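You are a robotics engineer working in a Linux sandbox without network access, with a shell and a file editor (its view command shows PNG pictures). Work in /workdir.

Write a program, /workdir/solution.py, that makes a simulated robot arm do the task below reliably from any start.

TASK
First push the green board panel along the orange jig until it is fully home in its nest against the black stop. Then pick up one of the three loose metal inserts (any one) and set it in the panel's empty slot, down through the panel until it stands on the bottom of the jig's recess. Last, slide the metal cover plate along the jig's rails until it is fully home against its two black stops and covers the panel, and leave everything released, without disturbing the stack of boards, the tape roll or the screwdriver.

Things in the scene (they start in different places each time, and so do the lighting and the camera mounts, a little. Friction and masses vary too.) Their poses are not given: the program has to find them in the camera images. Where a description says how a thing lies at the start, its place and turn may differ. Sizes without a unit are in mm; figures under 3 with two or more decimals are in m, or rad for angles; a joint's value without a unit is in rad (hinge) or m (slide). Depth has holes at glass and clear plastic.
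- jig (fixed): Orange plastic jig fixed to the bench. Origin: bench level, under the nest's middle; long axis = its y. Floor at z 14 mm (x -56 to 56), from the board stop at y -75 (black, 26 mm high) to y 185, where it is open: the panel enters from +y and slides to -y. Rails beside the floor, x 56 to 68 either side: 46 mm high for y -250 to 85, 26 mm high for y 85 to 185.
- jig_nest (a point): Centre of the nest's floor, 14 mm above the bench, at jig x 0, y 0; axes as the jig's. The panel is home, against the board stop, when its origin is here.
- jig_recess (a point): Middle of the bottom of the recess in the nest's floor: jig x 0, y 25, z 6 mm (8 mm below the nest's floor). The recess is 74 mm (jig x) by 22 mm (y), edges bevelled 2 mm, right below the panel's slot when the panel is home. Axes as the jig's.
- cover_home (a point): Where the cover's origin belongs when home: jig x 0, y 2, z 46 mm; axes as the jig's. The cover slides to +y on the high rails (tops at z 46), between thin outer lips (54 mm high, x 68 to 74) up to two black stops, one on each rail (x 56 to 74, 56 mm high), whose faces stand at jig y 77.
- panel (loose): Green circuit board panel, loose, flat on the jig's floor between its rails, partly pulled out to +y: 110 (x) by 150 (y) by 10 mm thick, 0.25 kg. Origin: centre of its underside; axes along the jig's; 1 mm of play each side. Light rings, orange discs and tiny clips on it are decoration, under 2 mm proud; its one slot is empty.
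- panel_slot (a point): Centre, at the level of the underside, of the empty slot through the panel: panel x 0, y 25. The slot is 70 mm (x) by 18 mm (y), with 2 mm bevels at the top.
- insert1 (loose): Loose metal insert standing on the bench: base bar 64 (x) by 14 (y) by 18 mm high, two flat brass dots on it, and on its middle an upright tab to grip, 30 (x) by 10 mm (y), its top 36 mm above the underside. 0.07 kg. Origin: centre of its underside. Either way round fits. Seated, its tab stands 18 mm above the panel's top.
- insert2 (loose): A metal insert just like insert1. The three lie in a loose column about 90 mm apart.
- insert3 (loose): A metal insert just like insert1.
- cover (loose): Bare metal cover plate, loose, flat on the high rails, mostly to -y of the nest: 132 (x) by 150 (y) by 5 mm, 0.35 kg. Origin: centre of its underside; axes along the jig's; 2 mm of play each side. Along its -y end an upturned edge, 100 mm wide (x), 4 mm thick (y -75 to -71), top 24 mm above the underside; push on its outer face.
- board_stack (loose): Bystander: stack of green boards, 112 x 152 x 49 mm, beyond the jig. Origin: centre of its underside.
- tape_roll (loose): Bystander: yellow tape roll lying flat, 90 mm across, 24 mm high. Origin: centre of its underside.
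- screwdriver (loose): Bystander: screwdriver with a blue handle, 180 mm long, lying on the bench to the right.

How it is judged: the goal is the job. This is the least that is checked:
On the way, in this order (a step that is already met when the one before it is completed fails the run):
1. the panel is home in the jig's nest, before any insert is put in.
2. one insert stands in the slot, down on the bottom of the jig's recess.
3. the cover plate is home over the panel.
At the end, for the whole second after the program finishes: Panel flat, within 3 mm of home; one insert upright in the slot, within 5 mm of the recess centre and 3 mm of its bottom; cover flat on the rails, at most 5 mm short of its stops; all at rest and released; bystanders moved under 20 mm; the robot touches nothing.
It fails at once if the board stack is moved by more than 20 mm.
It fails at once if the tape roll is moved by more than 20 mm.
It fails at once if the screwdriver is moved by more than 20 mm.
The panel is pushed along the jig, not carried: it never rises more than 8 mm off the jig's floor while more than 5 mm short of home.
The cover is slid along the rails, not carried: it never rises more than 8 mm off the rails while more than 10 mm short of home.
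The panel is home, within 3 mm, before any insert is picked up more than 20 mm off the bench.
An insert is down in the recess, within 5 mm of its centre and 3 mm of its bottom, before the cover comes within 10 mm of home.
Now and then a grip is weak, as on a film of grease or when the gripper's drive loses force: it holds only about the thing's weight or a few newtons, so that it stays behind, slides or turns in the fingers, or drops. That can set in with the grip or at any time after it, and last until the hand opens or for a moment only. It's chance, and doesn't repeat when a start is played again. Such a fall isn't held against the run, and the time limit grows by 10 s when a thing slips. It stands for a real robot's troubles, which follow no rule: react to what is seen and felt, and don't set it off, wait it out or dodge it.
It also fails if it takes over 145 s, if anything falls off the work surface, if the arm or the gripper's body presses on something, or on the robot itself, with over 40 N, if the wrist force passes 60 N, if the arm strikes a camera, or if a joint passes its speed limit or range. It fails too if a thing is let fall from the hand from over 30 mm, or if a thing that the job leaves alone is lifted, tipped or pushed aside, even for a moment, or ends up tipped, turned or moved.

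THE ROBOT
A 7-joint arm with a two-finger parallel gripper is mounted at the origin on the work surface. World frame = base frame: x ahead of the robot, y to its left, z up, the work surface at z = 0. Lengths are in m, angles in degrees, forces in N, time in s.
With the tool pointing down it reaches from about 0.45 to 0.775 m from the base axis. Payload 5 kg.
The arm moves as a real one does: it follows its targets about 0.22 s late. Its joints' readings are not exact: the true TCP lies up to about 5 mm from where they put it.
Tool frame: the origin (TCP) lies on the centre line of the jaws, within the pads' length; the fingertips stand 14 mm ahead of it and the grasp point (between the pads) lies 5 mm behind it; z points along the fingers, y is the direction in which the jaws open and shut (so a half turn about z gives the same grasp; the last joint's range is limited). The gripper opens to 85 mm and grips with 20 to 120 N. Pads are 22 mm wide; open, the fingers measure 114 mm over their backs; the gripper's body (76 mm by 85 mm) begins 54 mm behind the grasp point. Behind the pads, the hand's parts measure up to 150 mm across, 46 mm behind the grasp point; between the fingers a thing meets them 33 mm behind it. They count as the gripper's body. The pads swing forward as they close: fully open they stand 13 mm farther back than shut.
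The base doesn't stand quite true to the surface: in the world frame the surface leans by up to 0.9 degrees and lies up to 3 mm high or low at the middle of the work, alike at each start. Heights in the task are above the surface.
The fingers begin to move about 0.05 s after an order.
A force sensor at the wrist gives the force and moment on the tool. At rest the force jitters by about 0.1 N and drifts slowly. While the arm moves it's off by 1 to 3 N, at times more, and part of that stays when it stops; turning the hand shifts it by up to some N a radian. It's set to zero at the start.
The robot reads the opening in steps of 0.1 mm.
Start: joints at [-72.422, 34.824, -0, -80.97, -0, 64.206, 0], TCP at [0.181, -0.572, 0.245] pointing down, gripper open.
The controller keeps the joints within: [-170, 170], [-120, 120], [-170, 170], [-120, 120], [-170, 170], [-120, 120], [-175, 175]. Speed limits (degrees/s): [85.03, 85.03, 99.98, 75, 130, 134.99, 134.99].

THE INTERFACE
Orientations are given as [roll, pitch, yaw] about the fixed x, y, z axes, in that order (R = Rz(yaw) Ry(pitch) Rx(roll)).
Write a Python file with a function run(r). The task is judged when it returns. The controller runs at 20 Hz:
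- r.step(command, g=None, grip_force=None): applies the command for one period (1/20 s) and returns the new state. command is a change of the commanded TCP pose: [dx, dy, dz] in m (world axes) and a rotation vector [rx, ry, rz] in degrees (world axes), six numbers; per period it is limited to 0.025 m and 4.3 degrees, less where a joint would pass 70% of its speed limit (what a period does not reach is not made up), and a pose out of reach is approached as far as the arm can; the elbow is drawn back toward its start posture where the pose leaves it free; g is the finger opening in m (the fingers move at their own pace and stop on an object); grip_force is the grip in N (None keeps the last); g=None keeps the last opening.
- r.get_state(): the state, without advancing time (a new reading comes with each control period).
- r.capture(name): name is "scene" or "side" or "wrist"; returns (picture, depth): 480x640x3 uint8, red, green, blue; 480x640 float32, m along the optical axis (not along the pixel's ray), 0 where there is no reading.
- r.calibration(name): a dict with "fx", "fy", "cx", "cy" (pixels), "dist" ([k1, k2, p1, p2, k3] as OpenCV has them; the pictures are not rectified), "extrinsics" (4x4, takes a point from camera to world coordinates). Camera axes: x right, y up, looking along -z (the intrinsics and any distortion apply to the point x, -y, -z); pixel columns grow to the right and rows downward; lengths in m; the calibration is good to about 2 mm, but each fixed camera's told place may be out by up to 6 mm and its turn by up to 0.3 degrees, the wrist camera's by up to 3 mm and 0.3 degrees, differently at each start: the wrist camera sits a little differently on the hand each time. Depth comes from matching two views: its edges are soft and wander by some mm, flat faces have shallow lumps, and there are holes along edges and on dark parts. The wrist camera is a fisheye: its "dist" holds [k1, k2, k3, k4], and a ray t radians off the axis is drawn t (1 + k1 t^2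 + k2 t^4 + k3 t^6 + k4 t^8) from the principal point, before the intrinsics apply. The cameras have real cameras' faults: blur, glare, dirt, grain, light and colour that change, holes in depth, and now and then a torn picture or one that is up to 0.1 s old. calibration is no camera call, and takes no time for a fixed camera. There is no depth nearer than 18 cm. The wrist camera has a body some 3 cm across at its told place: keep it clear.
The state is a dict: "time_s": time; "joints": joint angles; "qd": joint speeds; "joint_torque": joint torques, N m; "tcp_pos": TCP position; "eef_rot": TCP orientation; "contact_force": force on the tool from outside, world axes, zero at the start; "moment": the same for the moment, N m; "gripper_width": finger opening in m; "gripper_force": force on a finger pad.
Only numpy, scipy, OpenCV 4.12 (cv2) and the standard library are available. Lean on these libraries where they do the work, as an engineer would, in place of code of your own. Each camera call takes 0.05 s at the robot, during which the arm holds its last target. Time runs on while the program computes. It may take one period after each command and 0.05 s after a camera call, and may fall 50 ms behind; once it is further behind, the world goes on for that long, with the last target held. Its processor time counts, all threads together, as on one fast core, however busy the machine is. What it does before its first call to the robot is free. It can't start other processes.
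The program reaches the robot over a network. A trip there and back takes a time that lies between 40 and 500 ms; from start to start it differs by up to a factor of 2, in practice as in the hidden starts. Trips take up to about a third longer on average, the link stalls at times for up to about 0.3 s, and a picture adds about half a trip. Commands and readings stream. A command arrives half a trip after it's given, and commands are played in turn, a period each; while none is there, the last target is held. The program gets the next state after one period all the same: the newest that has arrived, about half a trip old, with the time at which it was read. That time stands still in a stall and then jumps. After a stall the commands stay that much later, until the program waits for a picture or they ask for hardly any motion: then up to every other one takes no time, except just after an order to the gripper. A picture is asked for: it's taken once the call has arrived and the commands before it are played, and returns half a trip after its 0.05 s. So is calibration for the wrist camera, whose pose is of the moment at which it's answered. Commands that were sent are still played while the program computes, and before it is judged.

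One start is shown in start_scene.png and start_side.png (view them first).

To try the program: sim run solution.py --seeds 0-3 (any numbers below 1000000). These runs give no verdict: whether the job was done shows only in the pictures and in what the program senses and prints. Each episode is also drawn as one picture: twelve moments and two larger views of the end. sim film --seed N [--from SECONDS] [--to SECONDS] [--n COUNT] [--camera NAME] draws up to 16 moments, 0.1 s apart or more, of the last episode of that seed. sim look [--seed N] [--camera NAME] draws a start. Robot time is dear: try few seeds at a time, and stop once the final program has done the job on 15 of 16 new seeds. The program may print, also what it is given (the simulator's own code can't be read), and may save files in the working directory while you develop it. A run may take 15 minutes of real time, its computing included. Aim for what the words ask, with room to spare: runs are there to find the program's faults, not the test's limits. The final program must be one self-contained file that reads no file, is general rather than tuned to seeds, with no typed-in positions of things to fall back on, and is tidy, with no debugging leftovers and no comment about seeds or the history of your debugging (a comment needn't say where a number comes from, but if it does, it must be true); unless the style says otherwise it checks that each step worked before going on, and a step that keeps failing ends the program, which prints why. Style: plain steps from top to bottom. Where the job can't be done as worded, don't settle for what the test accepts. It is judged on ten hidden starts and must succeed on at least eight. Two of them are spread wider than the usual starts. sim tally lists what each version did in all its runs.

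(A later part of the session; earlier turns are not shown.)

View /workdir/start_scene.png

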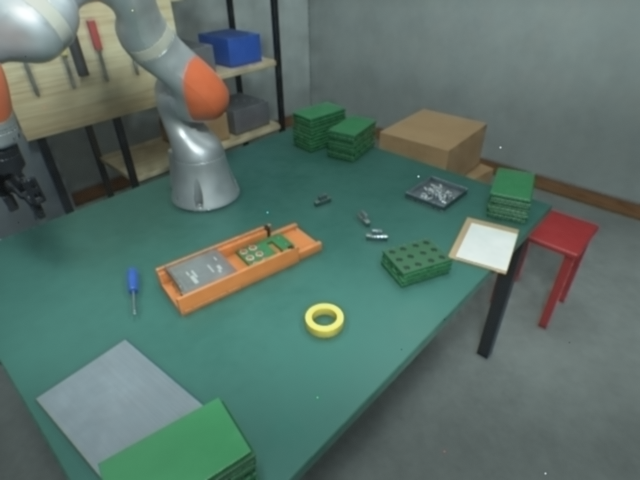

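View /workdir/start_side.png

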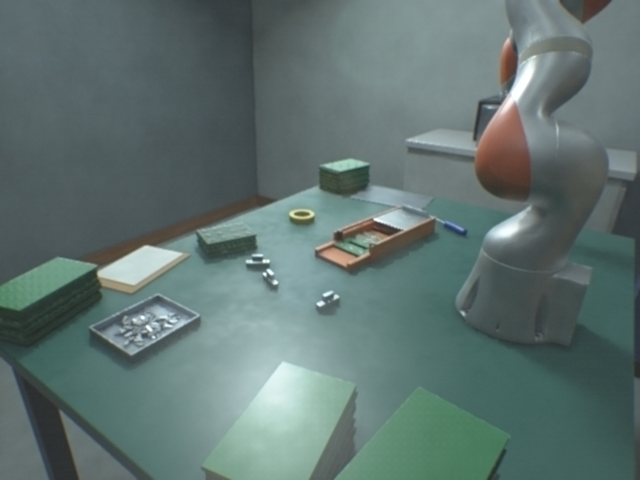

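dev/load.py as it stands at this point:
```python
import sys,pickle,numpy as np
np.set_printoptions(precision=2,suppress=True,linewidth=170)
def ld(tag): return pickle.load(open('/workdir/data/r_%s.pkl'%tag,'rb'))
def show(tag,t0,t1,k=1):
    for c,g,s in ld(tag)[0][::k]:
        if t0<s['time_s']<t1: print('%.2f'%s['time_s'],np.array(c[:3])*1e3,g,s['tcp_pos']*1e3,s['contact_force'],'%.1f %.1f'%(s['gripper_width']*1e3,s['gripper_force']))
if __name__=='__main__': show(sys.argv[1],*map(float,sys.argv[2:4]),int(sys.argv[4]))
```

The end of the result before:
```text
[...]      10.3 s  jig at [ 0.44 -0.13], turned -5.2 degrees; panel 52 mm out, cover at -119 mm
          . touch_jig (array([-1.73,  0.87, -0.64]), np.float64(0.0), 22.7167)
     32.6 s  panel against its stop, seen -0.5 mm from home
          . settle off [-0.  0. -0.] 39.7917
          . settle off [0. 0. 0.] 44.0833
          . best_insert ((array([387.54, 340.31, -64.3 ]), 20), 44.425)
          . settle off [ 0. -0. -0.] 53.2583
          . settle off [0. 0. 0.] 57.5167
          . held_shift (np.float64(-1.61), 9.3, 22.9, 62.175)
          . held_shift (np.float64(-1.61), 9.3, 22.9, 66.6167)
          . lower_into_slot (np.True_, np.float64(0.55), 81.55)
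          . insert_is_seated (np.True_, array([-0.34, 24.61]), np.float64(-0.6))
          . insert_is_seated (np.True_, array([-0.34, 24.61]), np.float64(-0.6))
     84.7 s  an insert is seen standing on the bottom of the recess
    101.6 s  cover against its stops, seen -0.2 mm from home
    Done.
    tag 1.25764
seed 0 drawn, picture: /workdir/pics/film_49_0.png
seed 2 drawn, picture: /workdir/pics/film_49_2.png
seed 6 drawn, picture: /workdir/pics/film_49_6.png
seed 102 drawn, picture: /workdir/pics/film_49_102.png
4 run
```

```bash
cd /workdir/dev; python3 - <<'E'
from load import *
log=ld('1.22791')[0]
for c,g,s in log[::2]:
    if 8.5<s['time_s']<16: print('%.2f'%s['time_s'],round(c[5]*20,1),s['eef_rot'][2].round(2),s['qd'].round(1))
print()
for c,g,s in log[::3]:
    if 74<s['time_s']<77: print('%.2f'%s['time_s'],round(c[2]*20e3,2),(s['tcp_pos'][2]*1e3).round(2))
E
```

View /workdir/pics/film_49_102.png

```text
8.54 69.2 -93.29 [ -7.    0.1   9.1   0.1  -6.9   0.1 -35. ]
8.64 68.5 -88.81 [ -8.1   0.2  10.7  -0.   -8.    0.2 -42.2]
8.74 66.3 -83.58 [ -9.1   0.4  12.    0.1  -9.1   0.3 -48. ]
8.82 62.7 -78.76 [ -9.6   0.6  12.7   0.   -9.6   0.3 -52.1]
8.95 57.6 -70.92 [-10.1   0.7  13.2   0.  -10.1   0.5 -56.6]
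9.03 51.0 -65.42 [-10.3   0.8  13.5  -0.  -10.1   0.7 -58.5]
9.15 43.0 -57.52 [-10.    0.9  13.2  -0.  -10.    0.8 -59.8]
9.21 33.5 -53.55 [ -9.7   0.9  12.9   0.   -9.8   0.8 -59.8]
9.33 22.6 -45.16 [ -8.9   1.   11.8  -0.   -9.    0.9 -58.5]
9.44 10.2 -38.2 [ -7.9   0.9  10.6   0.1  -8.1   0.8 -55.5]
9.54 0.0 -32.2 [ -6.8   1.    9.1   0.   -6.9   0.8 -51.6]
9.62 0.0 -27.62 [ -5.7   0.8   7.6  -0.   -5.8   0.7 -47.5]
9.75 0.0 -21.66 [ -3.8   0.6   5.   -0.   -3.8   0.6 -39.5]
9.82 0.0 -18.72 [ -2.4   0.4   3.2  -0.   -2.5   0.2 -33.7]
9.93 0.0 -15.46 [ -0.4   0.    0.5   0.   -0.5   0.  -23.7]
10.05 0.0 -13.39 [  1.8  -0.4  -2.3   0.1   1.8  -0.1 -13.2]
10.12 0.0 -12.78 [ 2.7 -0.4 -3.6  0.1  2.8 -0.3 -9.1]
10.25 0.0 -12.23 [ 3.5 -0.5 -4.6 -0.   3.5 -0.4 -4.9]
10.32 0.0 -12.11 [ 3.6 -0.5 -4.8 -0.   3.7 -0.4 -4. ]
10.44 0.0 -12.04 [ 3.6 -0.5 -4.7  0.   3.7 -0.3 -3.2]
10.53 0.0 -12.02 [ 3.5 -0.5 -4.6  0.   3.6 -0.3 -3. ]
10.63 0.0 -12.01 [ 3.4 -0.4 -4.5 -0.   3.5 -0.3 -2.7]
10.75 0.0 -12.0 [ 3.3 -0.3 -4.4  0.   3.4 -0.2 -2.6]
10.84 0.0 -12.0 [ 3.2 -0.3 -4.3 -0.   3.3 -0.3 -2.6]
10.93 0.0 -12.0 [ 3.  -0.4 -4.1 -0.1  3.1 -0.2 -2.5]
11.05 0.0 -12.0 [ 3.  -0.3 -4.   0.   3.1 -0.4 -2.3]
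11.15 0.0 -12.0 [ 2.9 -0.3 -3.8 -0.1  2.9 -0.2 -2.3]
11.22 0.0 -12.0 [ 2.7 -0.3 -3.8 -0.   2.9 -0.3 -2.2]
11.34 0.0 -12.0 [ 2.7 -0.3 -3.7 -0.1  2.7 -0.2 -2.3]
11.44 0.0 -12.0 [ 2.6 -0.3 -3.5 -0.   2.6 -0.3 -2.1]
11.54 0.0 -12.0 [ 2.6 -0.2 -3.3  0.1  2.6 -0.1 -2. ]
11.65 0.0 -12.0 [ 2.5 -0.2 -3.3 -0.   2.5 -0.2 -2. ]
11.75 0.0 -12.0 [ 2.4 -0.2 -3.1  0.   2.4 -0.2 -1.9]
11.83 0.0 -12.0 [ 2.3 -0.2 -3.1  0.   2.3 -0.1 -1.9]
11.92 0.0 -12.0 [ 2.2 -0.2 -2.9 -0.   2.3 -0.2 -1.8]
12.02 0.0 -12.0 [ 2.1 -0.2 -2.8  0.   2.1 -0.2 -1.7]
12.14 0.0 -12.0 [ 2.1 -0.2 -2.8 -0.   2.1 -0.1 -1.6]
12.22 0.0 -12.0 [ 2.1 -0.1 -2.7  0.   2.  -0.  -1.6]
12.34 0.0 -12.0 [ 1.9 -0.1 -2.5 -0.1  2.  -0.2 -1.6]
12.44 0.0 -12.0 [ 1.9 -0.1 -2.5  0.   1.9 -0.1 -1.5]
12.55 0.0 -12.0 [ 1.8 -0.1 -2.3  0.   1.9 -0.1 -1.4]
12.62 0.0 -12.0 [ 1.7 -0.1 -2.3 -0.1  1.8 -0.1 -1.4]
12.73 0.0 -12.0 [ 1.7 -0.  -2.2  0.   1.7 -0.1 -1.3]
12.84 0.0 -12.0 [ 1.7 -0.1 -2.2  0.1  1.6 -0.1 -1.3]
12.95 0.0 -12.0 [ 1.5 -0.1 -2.1 -0.1  1.5 -0.1 -1.3]
13.04 0.0 -12.0 [ 1.5 -0.1 -2.   0.   1.5 -0.  -1.2]
13.15 0.0 -12.0 [ 1.5 -0.  -1.9  0.   1.4 -0.1 -1.2]
13.23 0.0 -12.0 [ 1.4 -0.1 -2.  -0.1  1.4 -0.1 -1.1]
13.32 0.0 -12.0 [ 1.3 -0.1 -1.8 -0.   1.3 -0.1 -1.1]
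13.42 0.0 -12.0 [ 1.4 -0.1 -1.8  0.   1.3 -0.  -1.1]
13.54 -0.0 -12.0 [ 1.3 -0.  -1.7  0.1  1.3 -0.1 -0.9]
13.64 -0.0 -12.0 [ 1.3 -0.  -1.6  0.1  1.2 -0.1 -1. ]
13.75 -0.0 -12.0 [ 1.2 -0.1 -1.6 -0.   1.2  0.  -0.9]
13.84 0.0 -12.0 [ 1.1 -0.  -1.5 -0.   1.2 -0.1 -0.9]
13.94 0.0 -12.0 [ 1.1 -0.  -1.5  0.   1.1 -0.1 -0.9]
14.04 0.0 -12.0 [ 1.1 -0.  -1.4  0.1  1.1  0.  -0.8]
14.12 0.0 -12.0 [ 1.  -0.  -1.3  0.   1.  -0.  -0.9]
14.25 0.0 -12.0 [ 1.  -0.1 -1.3  0.   0.9 -0.  -0.8]
14.35 0.0 -12.0 [ 0.9  0.  -1.3  0.   1.  -0.1 -0.8]
14.42 0.0 -12.0 [ 1.  -0.  -1.2  0.   1.  -0.1 -0.8]
14.53 0.0 -12.0 [ 0.9 -0.  -1.2 -0.   0.8  0.1 -0.7]
14.63 0.0 -12.0 [ 0.9 -0.2 -1.2 -0.   0.9 -0.  -0.7]
14.73 0.0 -12.0 [ 0.9  0.  -1.1 -0.   0.9 -0.1 -0.8]
14.83 0.0 -12.0 [ 0.8 -0.  -1.   0.   0.8 -0.1 -0.6]
14.95 0.0 -12.0 [ 0.7  0.  -1.1 -0.   0.8 -0.1 -0.6]
15.03 0.0 -12.0 [ 0.8 -0.  -1.   0.1  0.7 -0.  -0.6]
15.12 0.0 -12.0 [ 0.7  0.  -1.   0.   0.8  0.  -0.6]
15.25 0.0 -12.0 [ 0.8 -0.  -0.9 -0.   0.7 -0.1 -0.6]
15.34 0.0 -12.0 [ 0.8  0.  -0.9  0.   0.7  0.  -0.5]
15.42 0.0 -12.0 [ 0.7 -0.  -0.8 -0.1  0.7 -0.  -0.6]
15.53 0.0 -12.0 [ 0.7 -0.1 -0.9  0.   0.6  0.  -0.5]
15.64 0.0 -12.0 [ 0.6 -0.  -0.9 -0.   0.6 -0.1 -0.5]
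15.74 0.0 -12.0 [ 0.6  0.  -0.8 -0.1  0.6 -0.  -0.5]
15.82 0.0 -12.0 [ 0.6 -0.1 -0.7 -0.   0.5  0.1 -0.5]
15.94 0.0 -12.0 [ 0.6  0.1 -0.8  0.1  0.6 -0.  -0.5]

74.04 -1.71 60.57
74.19 -2.87 60.26
74.35 -2.71 59.89
74.38 0.0 59.82
74.65 -3.0 59.25
74.78 -3.0 59.01
74.95 -1.47 58.7
75.08 -1.89 58.45
75.22 -1.94 58.21
75.38 -3.0 57.78
75.54 -3.0 57.39
75.68 -2.02 57.1
75.84 -2.6 56.81
75.98 -2.26 56.5
76.14 -3.0 56.09
76.29 -2.58 55.76
76.44 -2.21 55.47
76.59 -2.46 55.18
76.74 -2.73 54.85
76.89 -2.39 54.49
```

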